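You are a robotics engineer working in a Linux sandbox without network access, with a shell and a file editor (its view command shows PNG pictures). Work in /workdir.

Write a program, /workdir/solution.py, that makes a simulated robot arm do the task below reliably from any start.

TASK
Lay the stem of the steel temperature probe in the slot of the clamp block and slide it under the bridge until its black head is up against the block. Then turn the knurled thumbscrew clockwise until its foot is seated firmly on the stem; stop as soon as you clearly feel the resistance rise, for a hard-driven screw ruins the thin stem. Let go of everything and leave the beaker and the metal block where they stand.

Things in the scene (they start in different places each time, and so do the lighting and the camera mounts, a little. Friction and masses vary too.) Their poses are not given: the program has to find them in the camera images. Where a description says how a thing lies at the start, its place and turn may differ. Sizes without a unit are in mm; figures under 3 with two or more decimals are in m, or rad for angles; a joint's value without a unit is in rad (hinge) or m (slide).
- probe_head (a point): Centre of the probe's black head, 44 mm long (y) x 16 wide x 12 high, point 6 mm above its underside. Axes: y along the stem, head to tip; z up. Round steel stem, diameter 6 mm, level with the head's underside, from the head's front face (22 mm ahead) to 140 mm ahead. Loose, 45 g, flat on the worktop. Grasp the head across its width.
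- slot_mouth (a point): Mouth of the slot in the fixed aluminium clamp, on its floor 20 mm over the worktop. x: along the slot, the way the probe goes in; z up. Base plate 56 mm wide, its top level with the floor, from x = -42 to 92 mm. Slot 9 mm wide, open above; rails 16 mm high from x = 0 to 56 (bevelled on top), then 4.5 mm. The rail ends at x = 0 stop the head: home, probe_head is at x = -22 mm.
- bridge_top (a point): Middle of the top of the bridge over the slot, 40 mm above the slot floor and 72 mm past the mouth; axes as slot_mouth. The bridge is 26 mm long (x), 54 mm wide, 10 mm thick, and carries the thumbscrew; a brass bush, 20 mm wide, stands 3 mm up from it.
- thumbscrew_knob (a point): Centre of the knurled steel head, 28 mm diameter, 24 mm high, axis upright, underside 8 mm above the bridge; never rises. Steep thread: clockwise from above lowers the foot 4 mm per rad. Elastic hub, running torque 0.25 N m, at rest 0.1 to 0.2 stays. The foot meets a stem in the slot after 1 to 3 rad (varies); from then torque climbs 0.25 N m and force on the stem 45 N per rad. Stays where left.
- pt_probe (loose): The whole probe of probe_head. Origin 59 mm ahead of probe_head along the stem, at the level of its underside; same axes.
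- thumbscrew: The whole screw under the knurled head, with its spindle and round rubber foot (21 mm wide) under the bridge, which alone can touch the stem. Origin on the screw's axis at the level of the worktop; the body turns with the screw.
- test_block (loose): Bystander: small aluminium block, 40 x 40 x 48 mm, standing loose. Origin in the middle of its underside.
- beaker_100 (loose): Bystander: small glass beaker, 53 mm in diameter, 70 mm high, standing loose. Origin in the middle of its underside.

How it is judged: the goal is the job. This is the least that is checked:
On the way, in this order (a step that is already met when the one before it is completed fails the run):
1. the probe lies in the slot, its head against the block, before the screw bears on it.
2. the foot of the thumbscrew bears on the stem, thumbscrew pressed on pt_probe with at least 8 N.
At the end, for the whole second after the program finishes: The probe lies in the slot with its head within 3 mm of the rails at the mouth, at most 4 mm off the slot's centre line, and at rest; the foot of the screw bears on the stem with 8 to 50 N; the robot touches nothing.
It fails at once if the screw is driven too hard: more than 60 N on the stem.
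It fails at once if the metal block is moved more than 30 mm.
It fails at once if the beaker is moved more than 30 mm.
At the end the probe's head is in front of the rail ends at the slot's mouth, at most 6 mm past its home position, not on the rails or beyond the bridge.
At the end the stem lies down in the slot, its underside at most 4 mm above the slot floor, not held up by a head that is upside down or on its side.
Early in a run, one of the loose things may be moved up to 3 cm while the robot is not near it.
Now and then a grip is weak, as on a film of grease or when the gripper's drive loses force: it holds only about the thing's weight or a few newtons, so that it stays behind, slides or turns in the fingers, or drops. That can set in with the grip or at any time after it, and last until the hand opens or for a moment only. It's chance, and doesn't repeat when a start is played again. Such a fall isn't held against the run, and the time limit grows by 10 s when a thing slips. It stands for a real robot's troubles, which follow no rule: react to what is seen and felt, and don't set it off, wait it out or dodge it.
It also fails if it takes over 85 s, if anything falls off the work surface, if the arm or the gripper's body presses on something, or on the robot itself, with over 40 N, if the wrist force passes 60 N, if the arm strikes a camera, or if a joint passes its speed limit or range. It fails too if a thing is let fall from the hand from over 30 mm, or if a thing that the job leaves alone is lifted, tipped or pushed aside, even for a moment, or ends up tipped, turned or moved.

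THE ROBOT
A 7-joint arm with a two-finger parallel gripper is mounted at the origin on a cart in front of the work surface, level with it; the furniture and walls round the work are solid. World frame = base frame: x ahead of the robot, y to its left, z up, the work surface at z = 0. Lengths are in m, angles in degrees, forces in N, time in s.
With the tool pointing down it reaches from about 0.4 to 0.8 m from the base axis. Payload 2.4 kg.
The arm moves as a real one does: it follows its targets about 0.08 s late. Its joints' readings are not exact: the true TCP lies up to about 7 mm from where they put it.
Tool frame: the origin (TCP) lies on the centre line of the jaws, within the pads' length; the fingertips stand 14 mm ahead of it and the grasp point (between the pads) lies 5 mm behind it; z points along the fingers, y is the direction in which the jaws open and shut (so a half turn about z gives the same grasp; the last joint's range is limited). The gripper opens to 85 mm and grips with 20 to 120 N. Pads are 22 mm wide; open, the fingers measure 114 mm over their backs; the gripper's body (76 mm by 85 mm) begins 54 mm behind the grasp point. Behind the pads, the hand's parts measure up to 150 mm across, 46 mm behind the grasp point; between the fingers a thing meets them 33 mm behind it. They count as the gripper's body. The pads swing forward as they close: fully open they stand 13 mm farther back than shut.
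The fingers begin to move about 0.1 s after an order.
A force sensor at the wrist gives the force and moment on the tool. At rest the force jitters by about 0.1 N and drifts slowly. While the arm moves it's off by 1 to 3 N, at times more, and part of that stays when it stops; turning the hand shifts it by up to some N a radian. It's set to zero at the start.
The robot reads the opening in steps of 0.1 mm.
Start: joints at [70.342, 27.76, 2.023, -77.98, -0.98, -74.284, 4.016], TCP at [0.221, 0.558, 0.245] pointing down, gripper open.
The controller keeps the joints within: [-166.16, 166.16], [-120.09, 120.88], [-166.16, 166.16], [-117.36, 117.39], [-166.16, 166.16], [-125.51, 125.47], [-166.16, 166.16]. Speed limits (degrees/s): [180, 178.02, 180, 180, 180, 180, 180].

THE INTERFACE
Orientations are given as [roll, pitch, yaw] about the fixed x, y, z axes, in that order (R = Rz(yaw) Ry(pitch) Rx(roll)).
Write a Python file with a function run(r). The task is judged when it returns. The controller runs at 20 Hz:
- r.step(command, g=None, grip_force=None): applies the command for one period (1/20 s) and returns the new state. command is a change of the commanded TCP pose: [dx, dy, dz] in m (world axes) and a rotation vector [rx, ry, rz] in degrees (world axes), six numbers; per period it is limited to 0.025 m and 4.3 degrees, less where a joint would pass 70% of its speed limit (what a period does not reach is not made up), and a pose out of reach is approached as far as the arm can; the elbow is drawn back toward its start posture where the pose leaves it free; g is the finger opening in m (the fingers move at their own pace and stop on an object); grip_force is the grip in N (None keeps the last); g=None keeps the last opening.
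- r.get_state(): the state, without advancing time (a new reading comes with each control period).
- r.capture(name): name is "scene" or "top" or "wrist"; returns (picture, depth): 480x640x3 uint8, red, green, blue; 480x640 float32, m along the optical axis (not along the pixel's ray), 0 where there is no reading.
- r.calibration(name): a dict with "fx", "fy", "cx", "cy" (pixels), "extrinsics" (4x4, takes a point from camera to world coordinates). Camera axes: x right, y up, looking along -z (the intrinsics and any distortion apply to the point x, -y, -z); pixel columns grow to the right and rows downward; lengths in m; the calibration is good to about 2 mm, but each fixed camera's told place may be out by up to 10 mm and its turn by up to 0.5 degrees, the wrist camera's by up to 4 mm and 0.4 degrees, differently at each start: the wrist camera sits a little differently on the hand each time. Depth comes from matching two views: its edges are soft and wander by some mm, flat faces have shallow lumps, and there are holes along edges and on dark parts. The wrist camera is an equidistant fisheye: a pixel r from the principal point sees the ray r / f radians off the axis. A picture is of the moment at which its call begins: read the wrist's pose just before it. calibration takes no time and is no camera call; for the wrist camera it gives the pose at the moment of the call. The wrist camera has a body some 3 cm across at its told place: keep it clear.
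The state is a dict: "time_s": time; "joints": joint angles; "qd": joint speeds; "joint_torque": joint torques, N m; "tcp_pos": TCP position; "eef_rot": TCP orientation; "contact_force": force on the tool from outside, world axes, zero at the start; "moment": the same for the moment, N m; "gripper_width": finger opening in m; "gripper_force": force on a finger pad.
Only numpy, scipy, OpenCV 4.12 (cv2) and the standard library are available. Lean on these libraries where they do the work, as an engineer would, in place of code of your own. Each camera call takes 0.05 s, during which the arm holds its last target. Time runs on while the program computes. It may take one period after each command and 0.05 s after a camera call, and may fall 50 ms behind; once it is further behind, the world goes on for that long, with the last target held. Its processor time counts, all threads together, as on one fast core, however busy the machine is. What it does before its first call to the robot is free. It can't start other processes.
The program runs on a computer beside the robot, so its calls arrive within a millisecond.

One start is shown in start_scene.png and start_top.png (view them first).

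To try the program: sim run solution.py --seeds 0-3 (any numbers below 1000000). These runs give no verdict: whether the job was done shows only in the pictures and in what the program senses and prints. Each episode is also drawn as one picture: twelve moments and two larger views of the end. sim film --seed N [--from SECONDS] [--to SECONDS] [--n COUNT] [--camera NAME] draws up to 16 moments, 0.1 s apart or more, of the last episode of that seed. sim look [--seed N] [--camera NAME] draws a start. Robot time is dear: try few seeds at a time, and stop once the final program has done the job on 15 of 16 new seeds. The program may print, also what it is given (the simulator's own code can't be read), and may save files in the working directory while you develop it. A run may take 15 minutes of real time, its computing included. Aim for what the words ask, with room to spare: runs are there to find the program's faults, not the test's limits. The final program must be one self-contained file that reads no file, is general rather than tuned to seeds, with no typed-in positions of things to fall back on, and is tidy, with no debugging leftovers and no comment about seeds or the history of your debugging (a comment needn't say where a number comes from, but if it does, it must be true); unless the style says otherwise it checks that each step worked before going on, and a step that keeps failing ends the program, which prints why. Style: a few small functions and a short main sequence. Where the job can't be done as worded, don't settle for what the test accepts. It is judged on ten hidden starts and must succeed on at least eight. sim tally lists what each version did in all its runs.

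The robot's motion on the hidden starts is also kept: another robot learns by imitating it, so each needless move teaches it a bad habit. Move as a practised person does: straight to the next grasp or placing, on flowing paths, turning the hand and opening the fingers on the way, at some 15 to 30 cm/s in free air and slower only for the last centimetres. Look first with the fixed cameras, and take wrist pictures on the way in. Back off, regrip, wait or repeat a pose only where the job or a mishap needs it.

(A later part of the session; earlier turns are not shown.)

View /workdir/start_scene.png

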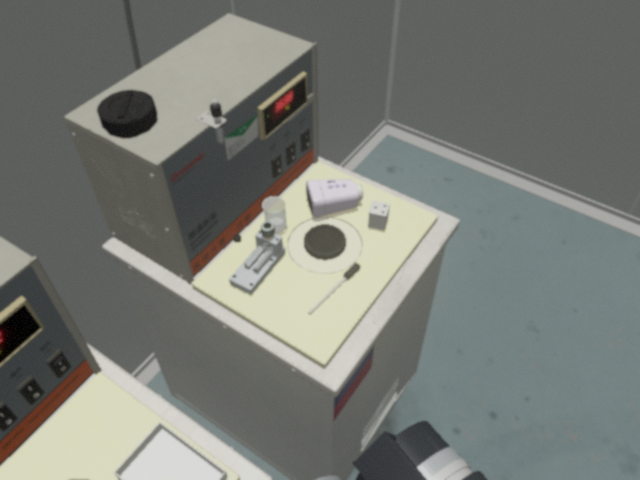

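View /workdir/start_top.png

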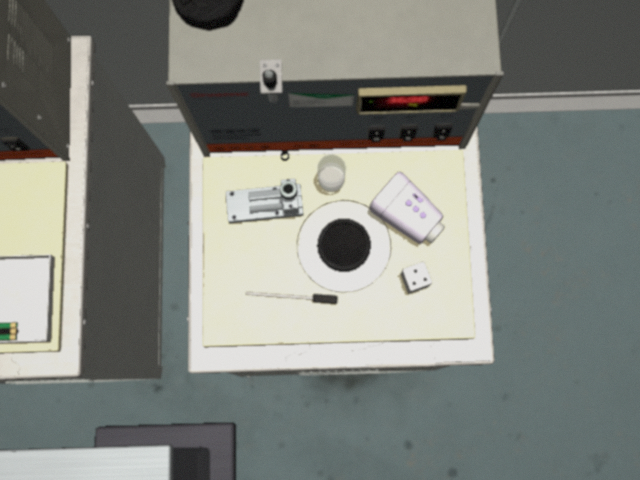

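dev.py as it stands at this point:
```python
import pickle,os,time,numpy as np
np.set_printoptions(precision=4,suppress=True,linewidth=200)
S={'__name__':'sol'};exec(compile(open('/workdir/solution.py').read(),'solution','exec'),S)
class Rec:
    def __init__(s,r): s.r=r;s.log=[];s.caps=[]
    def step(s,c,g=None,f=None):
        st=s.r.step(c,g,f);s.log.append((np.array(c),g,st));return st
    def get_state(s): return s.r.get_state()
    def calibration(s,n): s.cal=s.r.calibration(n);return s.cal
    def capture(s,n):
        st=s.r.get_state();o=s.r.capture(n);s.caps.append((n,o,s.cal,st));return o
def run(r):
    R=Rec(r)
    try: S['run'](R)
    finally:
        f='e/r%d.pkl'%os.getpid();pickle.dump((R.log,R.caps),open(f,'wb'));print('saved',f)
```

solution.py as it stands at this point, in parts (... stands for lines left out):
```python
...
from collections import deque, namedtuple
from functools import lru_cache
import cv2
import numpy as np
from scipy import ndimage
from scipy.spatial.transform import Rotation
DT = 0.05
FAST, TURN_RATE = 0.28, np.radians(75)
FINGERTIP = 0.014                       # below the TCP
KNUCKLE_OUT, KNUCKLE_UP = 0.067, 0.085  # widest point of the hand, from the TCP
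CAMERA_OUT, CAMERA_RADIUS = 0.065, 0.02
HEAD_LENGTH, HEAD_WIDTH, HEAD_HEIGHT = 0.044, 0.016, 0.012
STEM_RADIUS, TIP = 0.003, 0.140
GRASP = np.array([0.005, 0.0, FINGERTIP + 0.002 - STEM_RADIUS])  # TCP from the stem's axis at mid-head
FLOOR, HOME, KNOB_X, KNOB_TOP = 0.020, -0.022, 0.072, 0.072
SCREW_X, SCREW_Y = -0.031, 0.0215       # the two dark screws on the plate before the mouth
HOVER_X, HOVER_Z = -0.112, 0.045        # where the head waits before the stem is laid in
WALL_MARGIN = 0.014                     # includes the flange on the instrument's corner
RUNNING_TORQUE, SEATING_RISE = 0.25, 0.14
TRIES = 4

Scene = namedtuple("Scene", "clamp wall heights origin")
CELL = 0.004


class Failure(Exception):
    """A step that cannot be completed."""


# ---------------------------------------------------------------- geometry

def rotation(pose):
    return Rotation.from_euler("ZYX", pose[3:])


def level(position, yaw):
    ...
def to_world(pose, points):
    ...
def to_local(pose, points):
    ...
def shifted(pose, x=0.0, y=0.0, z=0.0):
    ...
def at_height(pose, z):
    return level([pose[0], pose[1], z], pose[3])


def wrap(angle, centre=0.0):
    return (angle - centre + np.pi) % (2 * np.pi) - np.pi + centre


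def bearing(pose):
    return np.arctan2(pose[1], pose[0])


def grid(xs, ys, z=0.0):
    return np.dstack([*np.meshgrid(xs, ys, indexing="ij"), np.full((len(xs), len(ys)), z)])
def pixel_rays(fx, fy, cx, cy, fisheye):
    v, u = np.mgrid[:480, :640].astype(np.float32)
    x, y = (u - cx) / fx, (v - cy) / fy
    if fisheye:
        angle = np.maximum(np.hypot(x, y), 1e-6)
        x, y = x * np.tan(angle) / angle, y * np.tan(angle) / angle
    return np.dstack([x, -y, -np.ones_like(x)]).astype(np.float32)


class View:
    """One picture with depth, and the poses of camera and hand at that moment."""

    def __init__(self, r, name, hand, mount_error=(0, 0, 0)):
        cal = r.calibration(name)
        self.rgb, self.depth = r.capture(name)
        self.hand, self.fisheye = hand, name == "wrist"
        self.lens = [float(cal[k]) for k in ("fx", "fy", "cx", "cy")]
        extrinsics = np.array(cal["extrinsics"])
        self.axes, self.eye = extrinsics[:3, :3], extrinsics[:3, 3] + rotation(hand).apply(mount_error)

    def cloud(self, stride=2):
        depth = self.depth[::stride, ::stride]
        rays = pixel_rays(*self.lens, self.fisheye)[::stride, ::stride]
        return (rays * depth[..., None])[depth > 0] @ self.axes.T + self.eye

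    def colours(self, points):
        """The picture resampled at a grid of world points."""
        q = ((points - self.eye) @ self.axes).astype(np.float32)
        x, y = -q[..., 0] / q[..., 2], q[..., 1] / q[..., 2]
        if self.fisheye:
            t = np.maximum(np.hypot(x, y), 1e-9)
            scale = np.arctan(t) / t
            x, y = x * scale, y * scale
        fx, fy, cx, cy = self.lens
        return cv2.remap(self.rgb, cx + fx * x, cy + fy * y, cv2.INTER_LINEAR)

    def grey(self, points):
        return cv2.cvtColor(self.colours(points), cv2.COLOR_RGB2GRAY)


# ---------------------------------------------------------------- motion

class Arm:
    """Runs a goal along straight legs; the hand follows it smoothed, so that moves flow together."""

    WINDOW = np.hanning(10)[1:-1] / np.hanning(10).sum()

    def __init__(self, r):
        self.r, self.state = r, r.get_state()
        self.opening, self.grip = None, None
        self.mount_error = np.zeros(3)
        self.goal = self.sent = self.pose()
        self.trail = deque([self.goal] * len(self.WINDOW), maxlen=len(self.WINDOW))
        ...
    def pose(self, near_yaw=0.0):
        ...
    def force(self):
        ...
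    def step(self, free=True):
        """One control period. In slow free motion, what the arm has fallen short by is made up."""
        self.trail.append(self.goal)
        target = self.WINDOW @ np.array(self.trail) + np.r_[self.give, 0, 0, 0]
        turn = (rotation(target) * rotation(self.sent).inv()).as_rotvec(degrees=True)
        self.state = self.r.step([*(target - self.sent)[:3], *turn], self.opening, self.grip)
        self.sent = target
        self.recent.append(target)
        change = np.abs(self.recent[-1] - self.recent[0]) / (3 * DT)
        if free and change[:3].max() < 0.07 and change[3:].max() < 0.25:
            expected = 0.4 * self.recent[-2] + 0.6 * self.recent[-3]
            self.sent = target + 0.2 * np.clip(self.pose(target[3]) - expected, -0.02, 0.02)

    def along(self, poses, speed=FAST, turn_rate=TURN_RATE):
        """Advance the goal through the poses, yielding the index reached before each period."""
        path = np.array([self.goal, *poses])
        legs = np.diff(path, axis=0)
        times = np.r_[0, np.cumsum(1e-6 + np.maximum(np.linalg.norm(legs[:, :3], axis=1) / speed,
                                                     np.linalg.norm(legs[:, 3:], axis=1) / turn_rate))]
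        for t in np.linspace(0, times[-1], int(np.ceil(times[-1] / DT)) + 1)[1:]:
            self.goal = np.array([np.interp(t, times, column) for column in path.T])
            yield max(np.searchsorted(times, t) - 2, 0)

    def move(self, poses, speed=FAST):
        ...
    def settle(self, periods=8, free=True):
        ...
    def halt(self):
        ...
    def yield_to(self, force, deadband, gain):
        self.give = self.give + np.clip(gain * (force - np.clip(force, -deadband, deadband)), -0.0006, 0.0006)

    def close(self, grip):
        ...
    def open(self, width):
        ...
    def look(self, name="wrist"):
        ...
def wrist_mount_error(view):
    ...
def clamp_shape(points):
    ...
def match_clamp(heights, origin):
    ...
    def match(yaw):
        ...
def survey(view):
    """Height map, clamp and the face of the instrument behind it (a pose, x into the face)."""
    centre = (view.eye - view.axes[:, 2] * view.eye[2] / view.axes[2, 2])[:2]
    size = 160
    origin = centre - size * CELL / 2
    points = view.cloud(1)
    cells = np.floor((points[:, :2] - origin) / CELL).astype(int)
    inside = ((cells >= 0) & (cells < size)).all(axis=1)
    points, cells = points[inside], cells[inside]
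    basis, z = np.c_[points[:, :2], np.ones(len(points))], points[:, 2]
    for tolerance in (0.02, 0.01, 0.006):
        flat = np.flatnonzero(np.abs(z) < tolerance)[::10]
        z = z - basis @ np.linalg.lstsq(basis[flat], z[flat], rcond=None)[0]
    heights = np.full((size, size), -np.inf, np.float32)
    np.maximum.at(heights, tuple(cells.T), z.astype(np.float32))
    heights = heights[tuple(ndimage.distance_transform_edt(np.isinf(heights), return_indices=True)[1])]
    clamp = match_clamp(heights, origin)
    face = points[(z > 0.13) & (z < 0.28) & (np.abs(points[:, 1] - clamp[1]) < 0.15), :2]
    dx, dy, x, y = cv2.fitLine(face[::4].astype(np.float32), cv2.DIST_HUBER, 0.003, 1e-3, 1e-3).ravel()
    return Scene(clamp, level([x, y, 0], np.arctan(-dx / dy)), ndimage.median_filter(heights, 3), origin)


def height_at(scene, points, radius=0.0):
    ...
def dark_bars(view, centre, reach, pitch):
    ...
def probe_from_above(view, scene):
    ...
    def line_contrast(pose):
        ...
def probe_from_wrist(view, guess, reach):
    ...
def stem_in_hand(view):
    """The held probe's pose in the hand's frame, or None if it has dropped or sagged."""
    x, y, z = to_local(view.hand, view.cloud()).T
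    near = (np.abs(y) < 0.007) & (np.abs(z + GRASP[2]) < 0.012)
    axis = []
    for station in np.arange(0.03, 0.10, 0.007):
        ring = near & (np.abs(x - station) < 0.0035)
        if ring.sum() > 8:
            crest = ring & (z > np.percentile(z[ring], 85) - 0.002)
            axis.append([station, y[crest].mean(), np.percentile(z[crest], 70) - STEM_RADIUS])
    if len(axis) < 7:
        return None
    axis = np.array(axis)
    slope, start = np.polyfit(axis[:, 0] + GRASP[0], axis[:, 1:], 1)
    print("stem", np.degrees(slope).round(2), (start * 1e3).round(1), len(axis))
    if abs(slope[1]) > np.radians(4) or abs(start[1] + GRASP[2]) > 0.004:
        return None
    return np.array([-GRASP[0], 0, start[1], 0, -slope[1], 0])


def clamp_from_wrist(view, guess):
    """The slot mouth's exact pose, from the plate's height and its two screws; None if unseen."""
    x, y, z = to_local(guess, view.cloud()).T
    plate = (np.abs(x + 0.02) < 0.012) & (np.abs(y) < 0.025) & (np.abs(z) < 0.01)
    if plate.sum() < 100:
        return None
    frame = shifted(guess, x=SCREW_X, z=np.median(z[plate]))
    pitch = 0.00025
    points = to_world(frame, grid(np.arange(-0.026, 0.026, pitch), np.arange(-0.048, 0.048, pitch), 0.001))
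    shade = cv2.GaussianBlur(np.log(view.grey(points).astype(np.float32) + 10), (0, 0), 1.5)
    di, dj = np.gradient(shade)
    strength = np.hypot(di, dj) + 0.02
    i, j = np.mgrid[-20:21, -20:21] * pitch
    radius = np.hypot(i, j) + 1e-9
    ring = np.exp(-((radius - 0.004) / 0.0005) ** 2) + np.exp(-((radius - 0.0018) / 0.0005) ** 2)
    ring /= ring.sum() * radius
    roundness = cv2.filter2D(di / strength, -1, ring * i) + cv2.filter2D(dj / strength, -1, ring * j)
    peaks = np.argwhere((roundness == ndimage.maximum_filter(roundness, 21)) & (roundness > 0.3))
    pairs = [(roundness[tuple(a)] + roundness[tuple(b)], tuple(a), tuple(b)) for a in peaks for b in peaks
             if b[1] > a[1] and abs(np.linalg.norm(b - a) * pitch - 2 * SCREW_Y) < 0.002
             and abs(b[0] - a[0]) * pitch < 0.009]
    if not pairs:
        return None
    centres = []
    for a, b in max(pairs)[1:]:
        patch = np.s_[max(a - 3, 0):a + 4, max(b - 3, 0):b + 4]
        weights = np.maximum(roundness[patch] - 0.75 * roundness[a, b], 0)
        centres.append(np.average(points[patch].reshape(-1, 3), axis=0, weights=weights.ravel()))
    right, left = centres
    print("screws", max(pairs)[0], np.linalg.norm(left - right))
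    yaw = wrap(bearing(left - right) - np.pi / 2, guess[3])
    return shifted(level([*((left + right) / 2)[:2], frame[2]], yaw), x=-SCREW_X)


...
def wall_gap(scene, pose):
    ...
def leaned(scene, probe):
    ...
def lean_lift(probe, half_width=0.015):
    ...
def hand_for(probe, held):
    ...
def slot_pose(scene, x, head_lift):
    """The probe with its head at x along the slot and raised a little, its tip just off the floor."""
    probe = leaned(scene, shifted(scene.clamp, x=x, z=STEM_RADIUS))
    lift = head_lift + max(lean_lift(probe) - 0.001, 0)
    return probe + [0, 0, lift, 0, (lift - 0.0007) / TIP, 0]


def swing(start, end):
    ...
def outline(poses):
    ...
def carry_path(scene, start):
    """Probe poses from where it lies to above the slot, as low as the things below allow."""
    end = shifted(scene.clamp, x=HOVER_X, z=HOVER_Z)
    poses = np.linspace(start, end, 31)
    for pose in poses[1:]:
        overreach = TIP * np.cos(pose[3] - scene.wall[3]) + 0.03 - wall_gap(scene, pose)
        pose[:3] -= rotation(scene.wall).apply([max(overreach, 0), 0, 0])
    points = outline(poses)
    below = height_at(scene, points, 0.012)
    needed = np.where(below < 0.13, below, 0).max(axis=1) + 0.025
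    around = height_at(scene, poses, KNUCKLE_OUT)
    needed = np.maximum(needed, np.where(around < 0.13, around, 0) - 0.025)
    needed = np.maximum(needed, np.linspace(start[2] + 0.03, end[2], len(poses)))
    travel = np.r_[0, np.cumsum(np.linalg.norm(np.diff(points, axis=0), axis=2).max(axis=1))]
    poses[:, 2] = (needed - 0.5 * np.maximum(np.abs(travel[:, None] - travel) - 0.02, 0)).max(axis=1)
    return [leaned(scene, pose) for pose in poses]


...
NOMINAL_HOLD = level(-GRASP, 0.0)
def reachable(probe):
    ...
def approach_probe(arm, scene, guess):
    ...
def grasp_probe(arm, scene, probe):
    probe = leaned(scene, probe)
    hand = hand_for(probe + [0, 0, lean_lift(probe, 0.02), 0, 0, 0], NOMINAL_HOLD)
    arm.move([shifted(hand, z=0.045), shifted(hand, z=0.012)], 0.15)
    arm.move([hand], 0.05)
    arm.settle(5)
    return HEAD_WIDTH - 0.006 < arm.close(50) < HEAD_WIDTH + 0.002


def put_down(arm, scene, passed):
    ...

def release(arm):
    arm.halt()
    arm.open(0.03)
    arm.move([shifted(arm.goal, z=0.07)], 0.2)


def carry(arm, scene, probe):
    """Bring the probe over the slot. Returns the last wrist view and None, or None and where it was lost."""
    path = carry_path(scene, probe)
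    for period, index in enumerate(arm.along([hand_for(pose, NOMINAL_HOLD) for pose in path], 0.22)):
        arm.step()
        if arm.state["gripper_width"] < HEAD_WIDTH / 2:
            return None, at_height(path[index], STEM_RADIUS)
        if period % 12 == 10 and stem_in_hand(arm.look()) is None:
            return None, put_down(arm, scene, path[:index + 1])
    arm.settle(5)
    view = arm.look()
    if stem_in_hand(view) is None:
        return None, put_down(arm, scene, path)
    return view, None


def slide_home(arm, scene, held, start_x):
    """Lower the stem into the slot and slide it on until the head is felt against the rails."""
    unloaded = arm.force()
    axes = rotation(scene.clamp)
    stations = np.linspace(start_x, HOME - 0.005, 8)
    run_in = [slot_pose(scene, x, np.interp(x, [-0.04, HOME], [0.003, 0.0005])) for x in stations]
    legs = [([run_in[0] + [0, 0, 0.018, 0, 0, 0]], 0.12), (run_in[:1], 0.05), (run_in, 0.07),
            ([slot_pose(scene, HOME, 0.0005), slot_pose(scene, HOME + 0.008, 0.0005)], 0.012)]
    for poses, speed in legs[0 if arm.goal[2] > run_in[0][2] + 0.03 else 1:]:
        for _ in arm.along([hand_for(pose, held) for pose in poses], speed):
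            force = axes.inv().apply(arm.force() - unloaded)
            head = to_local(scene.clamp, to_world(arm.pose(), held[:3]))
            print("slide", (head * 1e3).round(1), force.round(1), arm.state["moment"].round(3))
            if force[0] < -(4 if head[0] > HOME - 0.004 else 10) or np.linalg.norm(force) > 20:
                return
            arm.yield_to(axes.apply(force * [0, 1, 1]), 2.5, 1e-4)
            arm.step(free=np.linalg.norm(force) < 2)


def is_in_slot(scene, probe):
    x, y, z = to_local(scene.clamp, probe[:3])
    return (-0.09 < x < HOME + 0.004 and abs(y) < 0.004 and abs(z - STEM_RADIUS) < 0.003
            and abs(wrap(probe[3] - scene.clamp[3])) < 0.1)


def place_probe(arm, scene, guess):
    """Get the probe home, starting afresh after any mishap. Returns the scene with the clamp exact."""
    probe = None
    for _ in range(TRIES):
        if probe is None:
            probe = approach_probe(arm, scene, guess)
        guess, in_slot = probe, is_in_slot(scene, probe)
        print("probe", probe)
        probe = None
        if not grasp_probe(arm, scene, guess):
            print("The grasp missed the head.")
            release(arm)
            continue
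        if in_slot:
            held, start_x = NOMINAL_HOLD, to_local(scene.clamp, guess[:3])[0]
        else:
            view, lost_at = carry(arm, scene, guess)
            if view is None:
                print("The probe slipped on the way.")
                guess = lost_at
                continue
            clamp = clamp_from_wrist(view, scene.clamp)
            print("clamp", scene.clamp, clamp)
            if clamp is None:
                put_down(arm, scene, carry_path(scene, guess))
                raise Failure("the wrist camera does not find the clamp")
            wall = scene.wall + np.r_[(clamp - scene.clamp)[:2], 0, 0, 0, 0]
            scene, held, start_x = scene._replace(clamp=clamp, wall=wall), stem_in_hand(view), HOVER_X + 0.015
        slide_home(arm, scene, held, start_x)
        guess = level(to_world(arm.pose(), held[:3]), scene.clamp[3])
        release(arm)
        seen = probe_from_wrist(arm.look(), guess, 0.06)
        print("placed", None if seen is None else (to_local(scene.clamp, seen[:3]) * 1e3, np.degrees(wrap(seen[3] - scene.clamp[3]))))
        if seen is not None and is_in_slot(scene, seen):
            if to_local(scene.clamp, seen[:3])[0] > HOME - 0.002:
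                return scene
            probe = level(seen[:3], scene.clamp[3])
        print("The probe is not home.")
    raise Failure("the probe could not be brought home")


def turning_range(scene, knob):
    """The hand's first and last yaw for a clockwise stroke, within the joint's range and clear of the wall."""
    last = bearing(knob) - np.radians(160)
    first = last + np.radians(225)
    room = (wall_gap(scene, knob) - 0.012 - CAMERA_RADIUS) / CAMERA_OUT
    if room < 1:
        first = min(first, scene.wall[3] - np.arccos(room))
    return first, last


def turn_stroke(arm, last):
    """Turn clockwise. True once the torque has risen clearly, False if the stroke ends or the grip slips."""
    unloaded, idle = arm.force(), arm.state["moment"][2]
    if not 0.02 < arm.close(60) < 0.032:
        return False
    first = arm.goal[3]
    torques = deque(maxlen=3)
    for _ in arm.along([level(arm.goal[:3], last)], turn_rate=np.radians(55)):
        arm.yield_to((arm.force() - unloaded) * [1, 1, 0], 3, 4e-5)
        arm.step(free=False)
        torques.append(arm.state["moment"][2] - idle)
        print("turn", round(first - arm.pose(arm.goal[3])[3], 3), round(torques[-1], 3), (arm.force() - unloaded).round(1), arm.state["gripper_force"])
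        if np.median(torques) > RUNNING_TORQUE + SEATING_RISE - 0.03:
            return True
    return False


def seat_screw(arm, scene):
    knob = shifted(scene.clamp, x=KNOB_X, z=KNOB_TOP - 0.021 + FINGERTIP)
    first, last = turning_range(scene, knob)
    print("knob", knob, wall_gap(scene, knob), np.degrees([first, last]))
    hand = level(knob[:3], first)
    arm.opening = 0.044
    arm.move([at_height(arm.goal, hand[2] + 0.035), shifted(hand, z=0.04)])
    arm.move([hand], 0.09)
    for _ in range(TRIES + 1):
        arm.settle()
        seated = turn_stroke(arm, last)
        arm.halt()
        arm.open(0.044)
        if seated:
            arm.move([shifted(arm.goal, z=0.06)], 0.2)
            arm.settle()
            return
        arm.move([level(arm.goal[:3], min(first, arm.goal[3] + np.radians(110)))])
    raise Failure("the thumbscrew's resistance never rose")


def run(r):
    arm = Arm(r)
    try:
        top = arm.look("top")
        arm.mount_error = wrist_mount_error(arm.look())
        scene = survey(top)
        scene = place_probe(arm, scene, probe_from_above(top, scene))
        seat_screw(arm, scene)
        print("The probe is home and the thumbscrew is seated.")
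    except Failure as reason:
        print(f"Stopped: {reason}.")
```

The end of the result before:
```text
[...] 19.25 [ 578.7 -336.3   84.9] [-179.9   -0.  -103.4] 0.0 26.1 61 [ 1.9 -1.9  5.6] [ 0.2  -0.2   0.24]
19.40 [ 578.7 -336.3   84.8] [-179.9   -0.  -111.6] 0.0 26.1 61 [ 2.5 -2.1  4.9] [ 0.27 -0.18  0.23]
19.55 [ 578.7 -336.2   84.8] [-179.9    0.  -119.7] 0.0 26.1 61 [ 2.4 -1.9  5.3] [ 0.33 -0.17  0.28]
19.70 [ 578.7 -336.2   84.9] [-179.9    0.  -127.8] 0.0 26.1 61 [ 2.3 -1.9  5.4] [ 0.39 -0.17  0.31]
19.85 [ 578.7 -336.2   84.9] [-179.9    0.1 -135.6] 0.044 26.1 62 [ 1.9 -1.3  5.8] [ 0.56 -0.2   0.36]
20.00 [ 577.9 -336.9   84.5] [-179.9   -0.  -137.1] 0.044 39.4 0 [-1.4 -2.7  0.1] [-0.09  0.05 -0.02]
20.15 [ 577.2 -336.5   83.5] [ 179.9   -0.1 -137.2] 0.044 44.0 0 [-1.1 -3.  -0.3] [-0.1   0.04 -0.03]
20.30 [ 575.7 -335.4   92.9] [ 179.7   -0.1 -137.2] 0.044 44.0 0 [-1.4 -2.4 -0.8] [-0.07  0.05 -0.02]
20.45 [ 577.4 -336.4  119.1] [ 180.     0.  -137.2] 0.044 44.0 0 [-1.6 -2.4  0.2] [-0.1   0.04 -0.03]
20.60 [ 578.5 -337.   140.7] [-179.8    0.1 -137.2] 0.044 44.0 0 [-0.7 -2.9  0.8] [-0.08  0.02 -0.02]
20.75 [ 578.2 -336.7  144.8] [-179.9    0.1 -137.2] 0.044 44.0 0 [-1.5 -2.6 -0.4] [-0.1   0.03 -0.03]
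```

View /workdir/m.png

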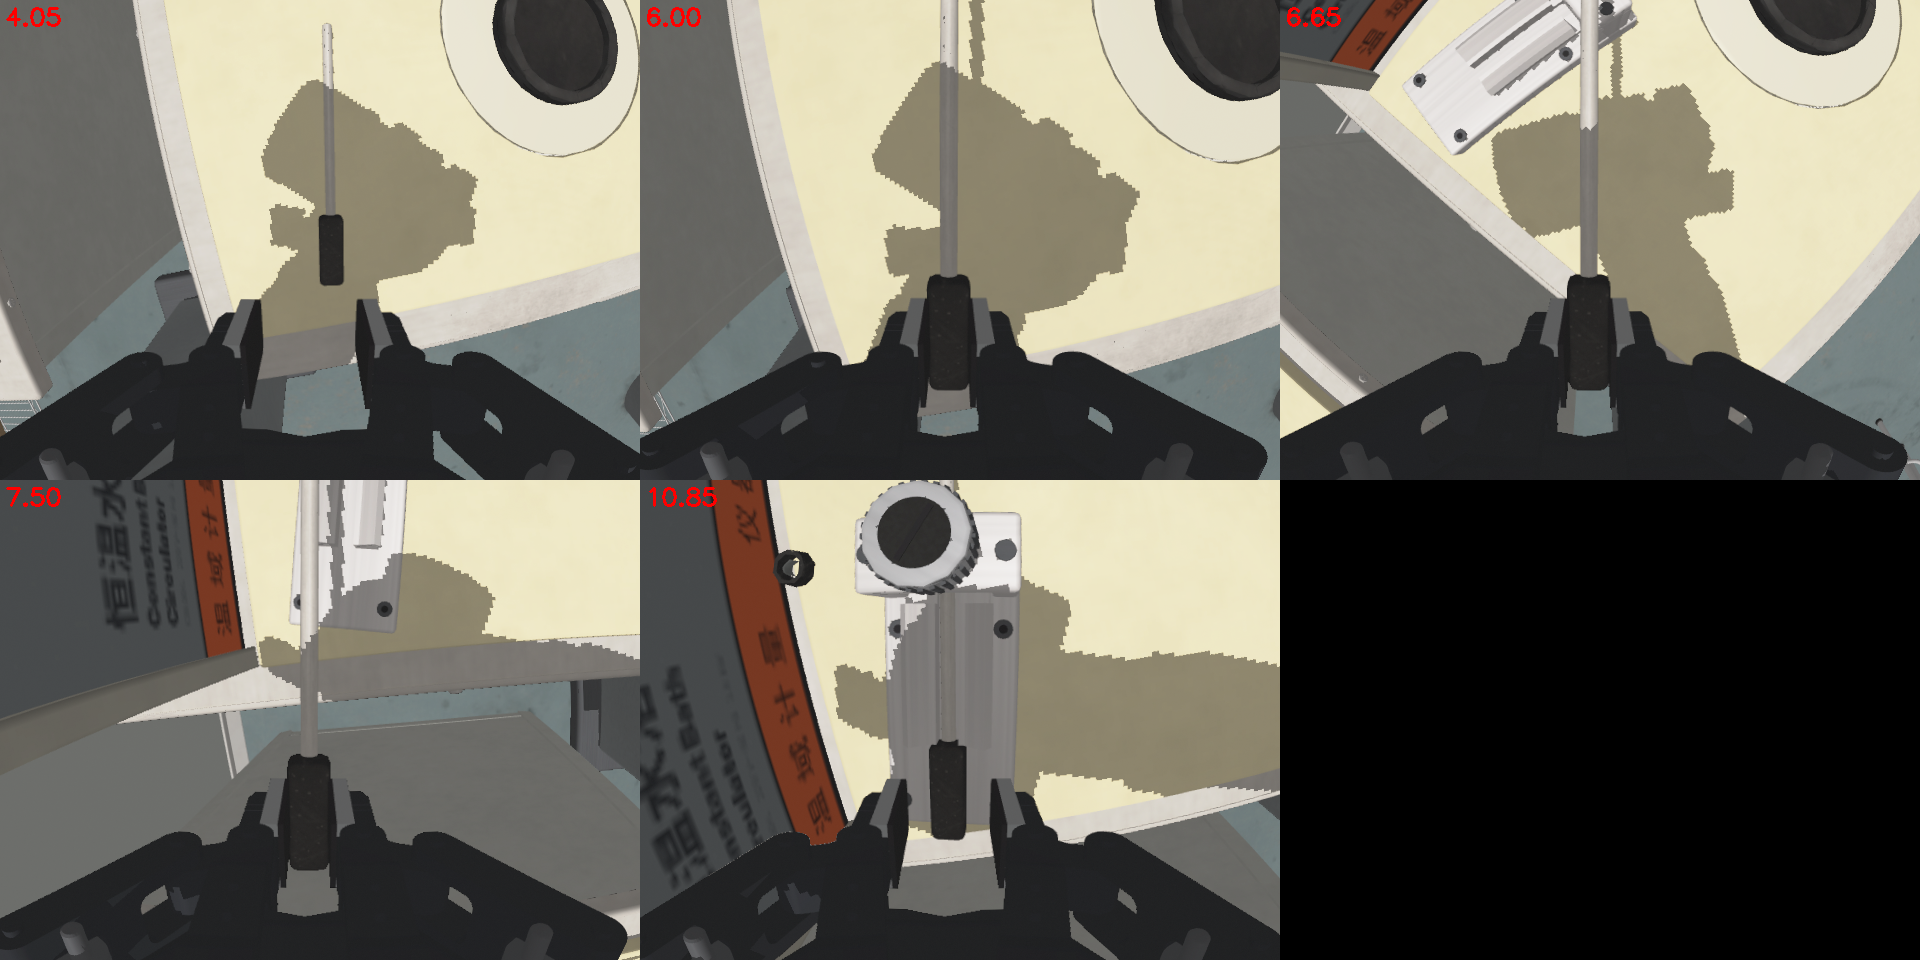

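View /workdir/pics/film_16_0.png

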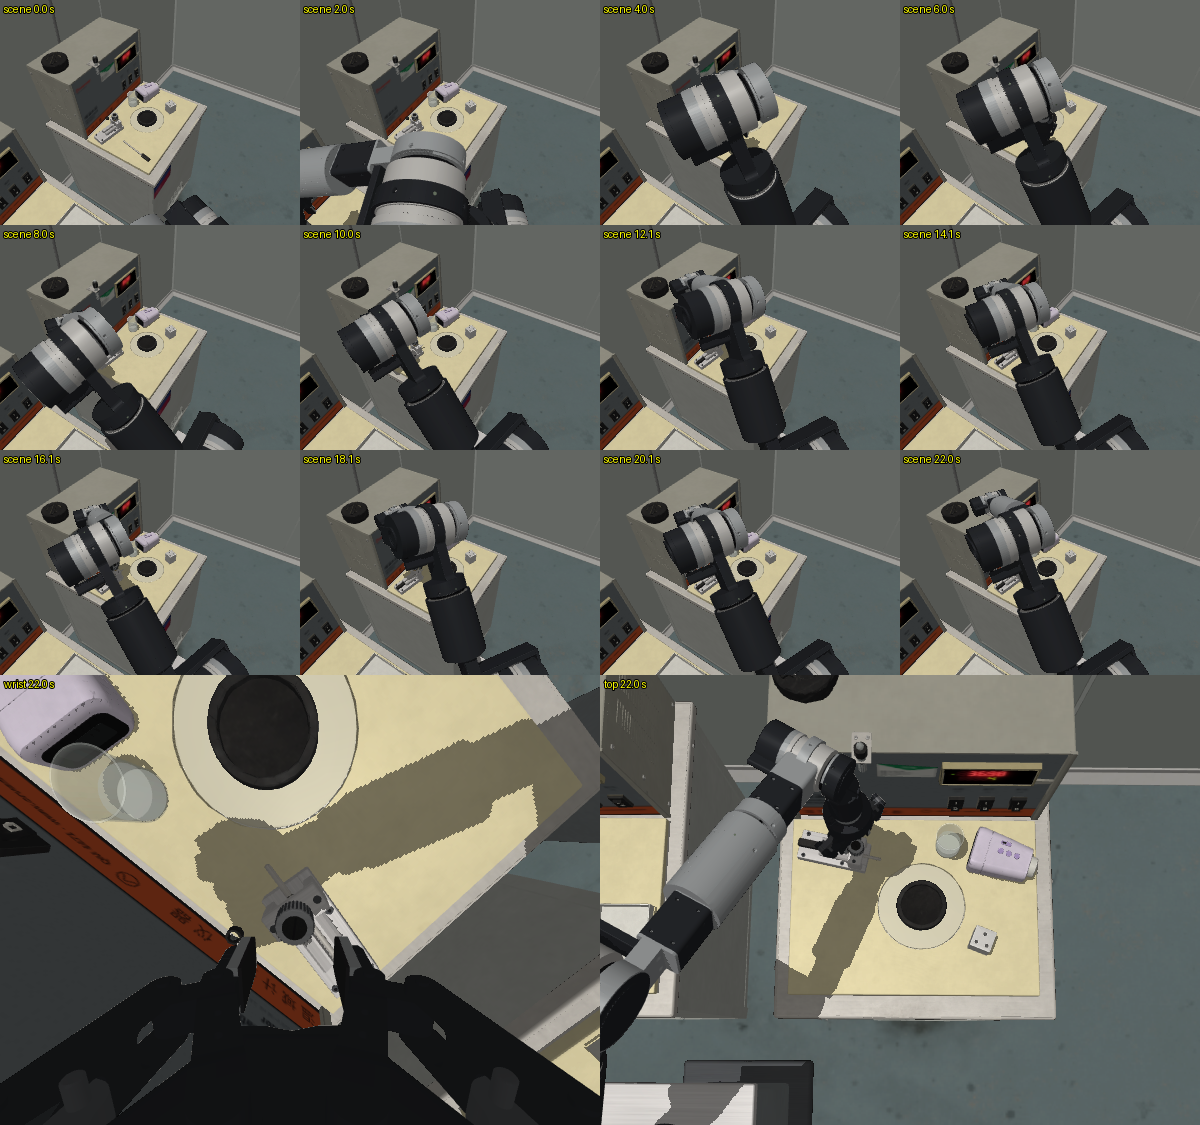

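```bash
cd /workdir; python3 - <<'E'
s=open('solution.py').read()
def rep(a,b):
    global s
    assert s.count(a)==1,a
    s=s.replace(a,b)
def between(a,b,new):
    global s
    i=s.index(a);j=s.index(b,i);s=s[:i]+new+s[j:]
rep("""            expected = 0.4 * self.recent[-2] + 0.6 * self.recent[-3]
            self.sent = target + 0.2 * np.clip(self.pose(target[3]) - expected, -0.02, 0.02)
""","""            error = self.pose(target[3]) - (0.4 * self.recent[-2] + 0.6 * self.recent[-3])
            self.sent = target + np.clip(0.04 * error + 0.2 * beyond(error, self.SWAY), -0.005, 0.005)
        if np.linalg.norm(self.force()) > 35:
            raise Failure("the hand has run into something")
""")
rep("""np.hanning(10).sum()
""","""np.hanning(10).sum()
    SWAY = np.array([0.002, 0.002, 0.002, 0.001, 0.01, 0.01])  # tracking error that passes by itself
""")
rep("gain * (force - np.clip(force, -deadband, deadband))","gain * beyond(force, deadband)")
rep("def bearing(pose)","def beyond(value, band):\n    return value - np.clip(value, -band, band)\n\n\ndef bearing(pose)")
rep("""turn_rate=TURN_RATE):
        \"\"\"Advance""","""turn_rate=TURN_RATE, to_rest=False):
        \"\"\"Advance""")
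rep("""            yield max(np.searchsorted(times, t) - 2, 0)
""","""            yield max(np.searchsorted(times, t) - 2, 0)
        yield from [len(poses) - 1] * (len(self.WINDOW) - 1 if to_rest else 0)
""")
rep("""    return Scene(clamp, level([x, y, 0], np.arctan(-dx / dy)), ndimage.median_filter(heights, 3), origin)
""","""    wall = level([x, y, 0], np.arctan(-dx / dy))
    span = np.arange(size) * CELL
    heights[to_local(wall, grid(origin[0] + span, origin[1] + span))[..., 0] > -0.025] = 0
    return Scene(clamp, wall, ndimage.median_filter(heights, 3), origin, exact=False)
""")
rep('"clamp wall heights origin"','"clamp wall heights origin exact"')
rep("return np.array([-GRASP[0], 0, start[1], 0, -slope[1], 0])","return np.array([-GRASP[0], *start, slope[0], -slope[1], 0])")
rep("(roundness > 0.3)","(roundness > 0.45)")
rep("(lift - 0.0007) / TIP","(lift - 0.001) / TIP")
rep("""    end = shifted(scene.clamp, x=HOVER_X, z=HOVER_Z)
""","""    end = shifted(scene.clamp, x=HOVER_X, z=HOVER_Z)
    end = shifted(end, y=-0.04 * leaned(scene, end)[5])     # so that the stem hides neither screw
""")
between("    below = height_at(scene, points, 0.012)","    travel =","""    needed = np.max([height_at(scene, points, 0.012).max(axis=1) + 0.025,
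                     height_at(scene, poses, 0.03) + 0.015,
                     height_at(scene, poses, KNUCKLE_OUT) - 0.04,
                     np.linspace(start[2] + 0.03, end[2], len(poses))], axis=0)
""")
between("def carry(arm","def run(r)",'''def carry(arm, scene, probe):
    """Bring the probe over the slot and sight both. Returns (clamp, hold), or raises Slip."""
    path = carry_path(scene, probe)
    for period, index in enumerate(arm.along([hand_for(pose, NOMINAL_HOLD) for pose in path], 0.22)):
        arm.step()
        if arm.state["gripper_width"] < HEAD_WIDTH / 2:
            raise Slip(at_height(path[index], STEM_RADIUS))
        if period % 12 == 7 and stem_in_hand(arm.look()) is None:
            raise Slip(put_down(arm, scene, path[:index + 1]))
    for aside in (0, -0.01, 0.01):
        arm.move([hand_for(leaned(scene, shifted(level(path[-1][:3], path[-1][3]), y=aside)), NOMINAL_HOLD)], 0.1)
        arm.settle(4)
        view = arm.look()
        clamp, held = clamp_from_wrist(view, scene.clamp), stem_in_hand(view)
        if held is None:
            raise Slip(put_down(arm, scene, path))
        if clamp is not None:
            return clamp, held
    put_down(arm, scene, path)
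    raise Failure("the wrist camera does not find the clamp")


def slide_home(arm, scene, held, start_x):
    """Lower the stem into the slot and slide it on until the head is felt against the rails."""
    unloaded = arm.force()
    axes = rotation(scene.clamp)
    run_in = [slot_pose(scene, x, np.interp(x, [-0.04, HOME], [0.0035, 0.0015]))
              for x in np.linspace(start_x, HOME - 0.004, 8)]
    legs = [(run_in[:1], 0.05), (run_in, 0.07), ([slot_pose(scene, HOME + x, 0.0015) for x in (0, 0.008)], 0.012)]
    if arm.goal[2] > run_in[0][2] + 0.035:
        legs.insert(0, ([run_in[0] + [0, 0, 0.022, 0, 0, 0]], 0.12))
    for poses, speed in legs:
        for _ in arm.along([hand_for(pose, held) for pose in poses], speed):
            force = axes.inv().apply(arm.force() - unloaded)
            head = to_local(scene.clamp, to_world(arm.pose(), held[:3]))
            LOG.append(np.r_[head * 1e3, force])
            if force[0] < -(4 if head[0] > HOME - 0.004 else 10) or np.linalg.norm(force) > 20:
                return
            arm.yield_to(axes.apply(force * [0, 1, 1]), 2.5, 1e-4)
            arm.step(free=np.linalg.norm(force) < 2)


def gap_in_slot(scene, probe):
    """How far the head is from home, or None if the probe is not seen to lie in the slot."""
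    if probe is None or not scene.exact:
        return None
    x, y, z = to_local(scene.clamp, probe[:3])
    lies = abs(y) < 0.004 and abs(z - STEM_RADIUS) < 0.0035 and abs(wrap(probe[3] - scene.clamp[3])) < 0.1
    return HOME - x if lies and -0.09 < x < HOME + 0.004 else None


def place_probe(arm, scene, guess):
    """Get the probe home, starting afresh after any mishap. Returns the scene with the clamp exact."""
    probe = approach_probe(arm, scene, guess)
    for _ in range(TRIES):
        gap = gap_in_slot(scene, probe)
        print("probe", probe, arm.state["time_s"])
        try:
            grasp_probe(arm, scene, probe)
            if gap is None:
                clamp, held = carry(arm, scene, probe)
                print("clamp", scene.clamp, clamp)
                wall = scene.wall + np.r_[(clamp - scene.clamp)[:2], 0, 0, 0, 0]
                scene = scene._replace(clamp=clamp, wall=wall, exact=True)
                slide_home(arm, scene, held, HOVER_X + 0.015)
            else:
                slide_home(arm, scene, NOMINAL_HOLD, HOME - gap)
            L = np.array(LOG); LOG.clear(); print("slide end", L[-1].round(1), "peak", np.abs(L[:-3, 3:]).max(0).round(1), "y", np.abs(L[L[:, 2] < 13, 1]).max().round(1))
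            guess = level(to_world(arm.pose(), -GRASP), scene.clamp[3])
            release(arm)
            probe = probe_from_wrist(arm.look(), guess, 0.06)
            print("placed", None if probe is None else (to_local(scene.clamp, probe[:3]) * 1e3, np.degrees(wrap(probe[3] - scene.clamp[3]))))
        except Slip as slip:
            print("The probe slipped; taking it up again.")
            guess, probe = slip.args[0], None
        if gap_in_slot(scene, probe) is None:
            probe = approach_probe(arm, scene, guess)
        gap = gap_in_slot(scene, probe)
        if gap is not None:
            if gap < 0.0025:
                return scene
            probe[3] = scene.clamp[3]
    raise Failure("the probe could not be brought home")


def turning_range(scene, knob):
    """The hand's first and last yaw for a clockwise stroke, within the joint's range and clear of the wall."""
    last = bearing(knob) - np.radians(162)
    room = (wall_gap(scene, knob) - WALL_MARGIN - CAMERA_RADIUS) / CAMERA_OUT
    return (scene.wall[3] - np.arccos(room) if room < 1 else np.inf), last


def turn_stroke(arm, last):
    """Grip the knob and turn it until the torque rises, the grip slips or the stroke ends.

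    Returns whether the screw is seated, and how far it was turned.
    """
    unloaded, idle = arm.force(), arm.state["moment"][2]
    if not 0.02 < arm.close(60) < 0.032:
        return False, 0.0
    first = driven = arm.goal[3]
    torques = deque(maxlen=3)
    for _ in arm.along([level(arm.goal[:3], last)], turn_rate=np.radians(55), to_rest=True):
        arm.yield_to((arm.force() - unloaded) * [1, 1, 0], 3, 4e-5)
        arm.step(free=False)
        torques.append(arm.state["moment"][2] - idle)
        torque, yaw = np.median(torques), arm.pose(arm.goal[3])[3]
        LOG.append([first - yaw, torque, np.linalg.norm(arm.force() - unloaded)])
        if torque > RUNNING_TORQUE + SEATING_RISE:
            return True, first - yaw
        if torque > 0.7 * RUNNING_TORQUE:
            driven = yaw
        elif driven - yaw > 0.4:
            print("The fingers slip on the knob; gripping it again.")
            break
    return False, first - driven


def seat_screw(arm, scene):
    knob = shifted(scene.clamp, x=KNOB_X, z=KNOB_TOP - 0.021 + FINGERTIP)
    limit, last = turning_range(scene, knob)
    print("knob", knob, wall_gap(scene, knob), np.degrees([limit, last]))
    to_go = LONGEST_TURN
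    hand = level(knob[:3], min(limit, last + to_go))
    arm.opening = KNOB_OPENING
    arm.move([at_height(arm.goal, hand[2] + 0.037), shifted(hand, z=0.037)])
    arm.move([hand], 0.09)
    for _ in range(TRIES):
        arm.settle()
        seated, turned = turn_stroke(arm, last)
        L = np.array(LOG); LOG.clear(); print("stroke", round(turned, 2), L[4::4, 1].round(2), L[:, 2].max().round(1), arm.state["joints"][6].round())
        arm.halt()
        arm.open(KNOB_OPENING)
        if seated:
            arm.move([shifted(arm.goal, z=0.05)], 0.2)
            arm.settle()
            return
        to_go = max(to_go - turned + 0.2, 1.2)
        arm.move([level(arm.goal[:3], np.clip(last + to_go, arm.goal[3], max(limit, arm.goal[3])))])
    raise Failure("the thumbscrew's resistance never rose")


''')
rep("""    return HEAD_WIDTH - 0.006 < arm.close(50) < HEAD_WIDTH + 0.002
""","""    if not HEAD_WIDTH - 0.006 < arm.close(50) < HEAD_WIDTH + 0.002:
        release(arm)
        raise Slip(level(probe[:3], probe[3]))
""")
rep("RUNNING_TORQUE, SEATING_RISE = 0.25, 0.14\n","RUNNING_TORQUE, SEATING_RISE = 0.25, 0.115\nLONGEST_TURN, KNOB_OPENING = 3.85, 0.044\nLOG = []\n")
rep("# ---------------------------------------------------------------- geometry",'''class Slip(Exception):
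    """The probe is no longer held as it should be; carries the pose at which to look for it."""


# ---------------------------------------------------------------- geometry''')
rep("""    print("stem", np.degrees(slope).round(2), (start * 1e3).round(1), len(axis))\n""","""    print("stem", np.degrees(slope).round(2), (start * 1e3).round(1), len(axis), end="; ")\n""")
open('solution.py','w').write(s)
d=open('dev.py').read()
d=d.replace("    try: S['run'](R)\n","""    keep={};o=S['seat_screw']
    def seat(arm,scene):
        o(arm,scene);keep.update(a=arm,s=scene)
    S['seat_screw']=seat
    try:
        S['run'](R)
        print('t_end',r.get_state()['time_s'])
        if keep:
            a,s=keep['a'],keep['s'];g=S['shifted'](s.clamp,x=-.022,z=.003)
            a.move([S['leaned'](s,S['shifted'](s.clamp,x=.0,z=.115))]);a.settle(10)
            v=a.look();p=S['probe_from_wrist'](v,g,.06);c=S['clamp_from_wrist'](v,s.clamp)
            print('FINAL',None if p is None else S['to_local'](s.clamp if c is None else c,p[:3])*1e3,c is not None)
""")
open('dev.py','w').write(d)
E
sim run dev.py --seeds 1-4
```

```text
seed 1: ran (24.42 s, 0.12 s of it while the program computed)
  peaks (forces smoothed over 0.04 s; joint_speed as a share of its limit): {'wrist_N': 6.76, 'joint_speed': 0.4}
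  printed:
    probe [ 0.5032 -0.3418  0.003  -2.9195  0.      0.    ] 9.875
    stem [ 0.52 -0.25] [ -0.3 -13.6] 10; stem [ 0.42 -0.33] [ -0.1 -13.6] 10; screws 1.3615083 0.04296318517780851
    stem [ 0.61 -0.33] [ -0.4 -13.5] 10; clamp [ 0.5518 -0.2767  0.02   -1.3439  0.      0.    ] [ 0.5603 -0.2814  0.0192 -1.362   0.      0.    ]
    slide end [-23.1  -0.5   4.5  -4.7  -0.6   0.9] peak [1.6 0.9 0.9] y 1.0
    placed (array([-23.6505,   0.3211,   4.2113]), np.float64(-0.3286124514605138))
    knob [ 0.5752 -0.3518  0.0842 -1.362   0.      0.    ] 0.08956241870326201 [ -32.1402 -193.4485]
    stroke 2.15 [0.02 0.2  0.24 0.23 0.23 0.22 0.23 0.22 0.23 0.22 0.28 0.34] 6.8 121.0
    The probe is home and the thumbscrew is seated.
    t_end 21.475
    screws 1.5017781 0.04314689659846446
    FINAL [-23.3771   0.2976   3.4086] True
    saved e/r1459.pkl
seed 2: stopped at 13.47 s: the arm or the gripper's body pressed on something with over 40 N (gripper body on tube_gauge_a_c0) (13.47 s, 0.13 s of it while the program computed)
  peaks (forces smoothed over 0.04 s; joint_speed as a share of its limit): {'wrist_N': 17.12, 'joint_speed': 0.4}
  printed:
    probe [ 0.4015 -0.262   0.0039 -1.7682  0.      0.    ] 4.1333
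    stem [ 0.36 -0.73] [ -0.8 -14.1] 10; stem [ 0.24 -0.59] [ -0.6 -14.3] 10; screws 1.620546 0.04297738144564598
    stem [ 0.22 -0.61] [ -0.7 -14.2] 10; clamp [ 0.6074 -0.2671  0.02   -1.7279  0.      0.    ] [ 0.6012 -0.2641  0.0191 -1.7481  0.      0.    ]
    slide end [-22.3   0.1   6.5  -4.8  -0.6   1.2] peak [1.2 1.2 1.1] y 1.3
    placed (array([-23.5589,   0.4604,   4.1264]), np.float64(0.1515368648964359))
    knob [ 0.5885 -0.3349  0.0841 -1.7481  0.      0.    ] 0.07559758468378204 [ -50.8019 -191.6467]
    saved e/r1464.pkl
seed 3: ran (24.63 s, 0.13 s of it while the program computed)
  peaks (forces smoothed over 0.04 s; joint_speed as a share of its limit): {'wrist_N': 7.32, 'joint_speed': 0.45}
  printed:
    probe [ 0.4134 -0.3996  0.0038  1.0304  0.      0.    ] 4.6833
    stem [ 0.16 -0.09] [ -0.1 -14.4] 10; stem [ 0.14 -0.01] [ -0.1 -14.6] 10; stem [ 0.06 -0.04] [ -0.  -14.6] 10; stem [-0.04  0.02] [ -0.1 -14.6] 10; screws 1.3568778 0.04274364915469278
    stem [0.1  0.05] [ -0.2 -14.7] 10; clamp [ 0.5636 -0.3033  0.02   -1.5359  0.      0.    ] [ 0.5628 -0.2908  0.0192 -1.5249  0.      0.    ]
    slide end [-21.5   0.7   4.4  -5.3  -1.4   0.8] peak [1.4 0.7 1.1] y 1.2
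    placed (array([-22.8662,   1.2304,   4.4062]), np.float64(-0.24544715411458784))
    knob [ 0.5661 -0.3627  0.0842 -1.5249  0.      0.    ] 0.09829547628519257 [  -8.6553 -194.6506]
    stroke 3.24 [0.01 0.2  0.25 0.26 0.26 0.25 0.26 0.25 0.25 0.25 0.26 0.26 0.25 0.26 0.26 0.26 0.25 0.26] 6.5 156.0
    stroke 0.6 [-0.01  0.19  0.3   0.36] 5.2 129.0
    The probe is home and the thumbscrew is seated.
    t_end 21.7333
    screws 1.5523149 0.04266555745172507
    FINAL [-23.4096   1.3736   3.3669] True
    saved e/r1460.pkl
seed 4: ran (19.23 s, 0.13 s of it while the program computed)
  peaks (forces smoothed over 0.04 s; joint_speed as a share of its limit): {'wrist_N': 12.03, 'joint_speed': 0.47}
  printed:
    probe [ 0.3835 -0.2712  0.0049 -0.0204  0.      0.    ] 4.0833
    stem [ 0.03 -0.57] [ -0.1 -15.5] 10; stem [ 0.23 -0.58] [ -0.3 -15.5] 10; stem [ 0.19 -0.63] [ -0.3 -15.4] 10; screws 1.5612578 0.04258899081130666
    stem [ 0.06 -0.58] [ -0.1 -15.6] 10; clamp [ 0.5776 -0.286   0.02   -1.7977  0.      0.    ] [ 0.5869 -0.2786  0.0198 -1.7434  0.      0.    ]
    slide end [-21.9  -0.3   4.   -4.9  -1.1   0.3] peak [1.5 1.2 1.2] y 1.2
    placed (array([-22.3597,   0.2354,   4.0737]), np.float64(-0.12011346627257997))
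    knob [ 0.5746 -0.3495  0.0848 -1.7434  0.      0.    ] 0.08992680476934008 [ -32.2205 -193.3143]
    stroke 2.24 [0.02 0.22 0.23 0.25 0.24 0.24 0.24 0.24 0.25 0.24 0.26 0.32] 7.2 126.0
    The probe is home and the thumbscrew is seated.
    t_end 16.4833
    screws 1.564264 0.042523057270099446
    FINAL [-23.4556   0.4322   3.3307] True
    saved e/r1458.pkl
seed 1 drawn, picture: /workdir/pics/film_20_1.png
seed 2 drawn, picture: /workdir/pics/film_20_2.png
seed 3 drawn, picture: /workdir/pics/film_20_3.png
seed 4 drawn, picture: /workdir/pics/film_20_4.png
4 run
```

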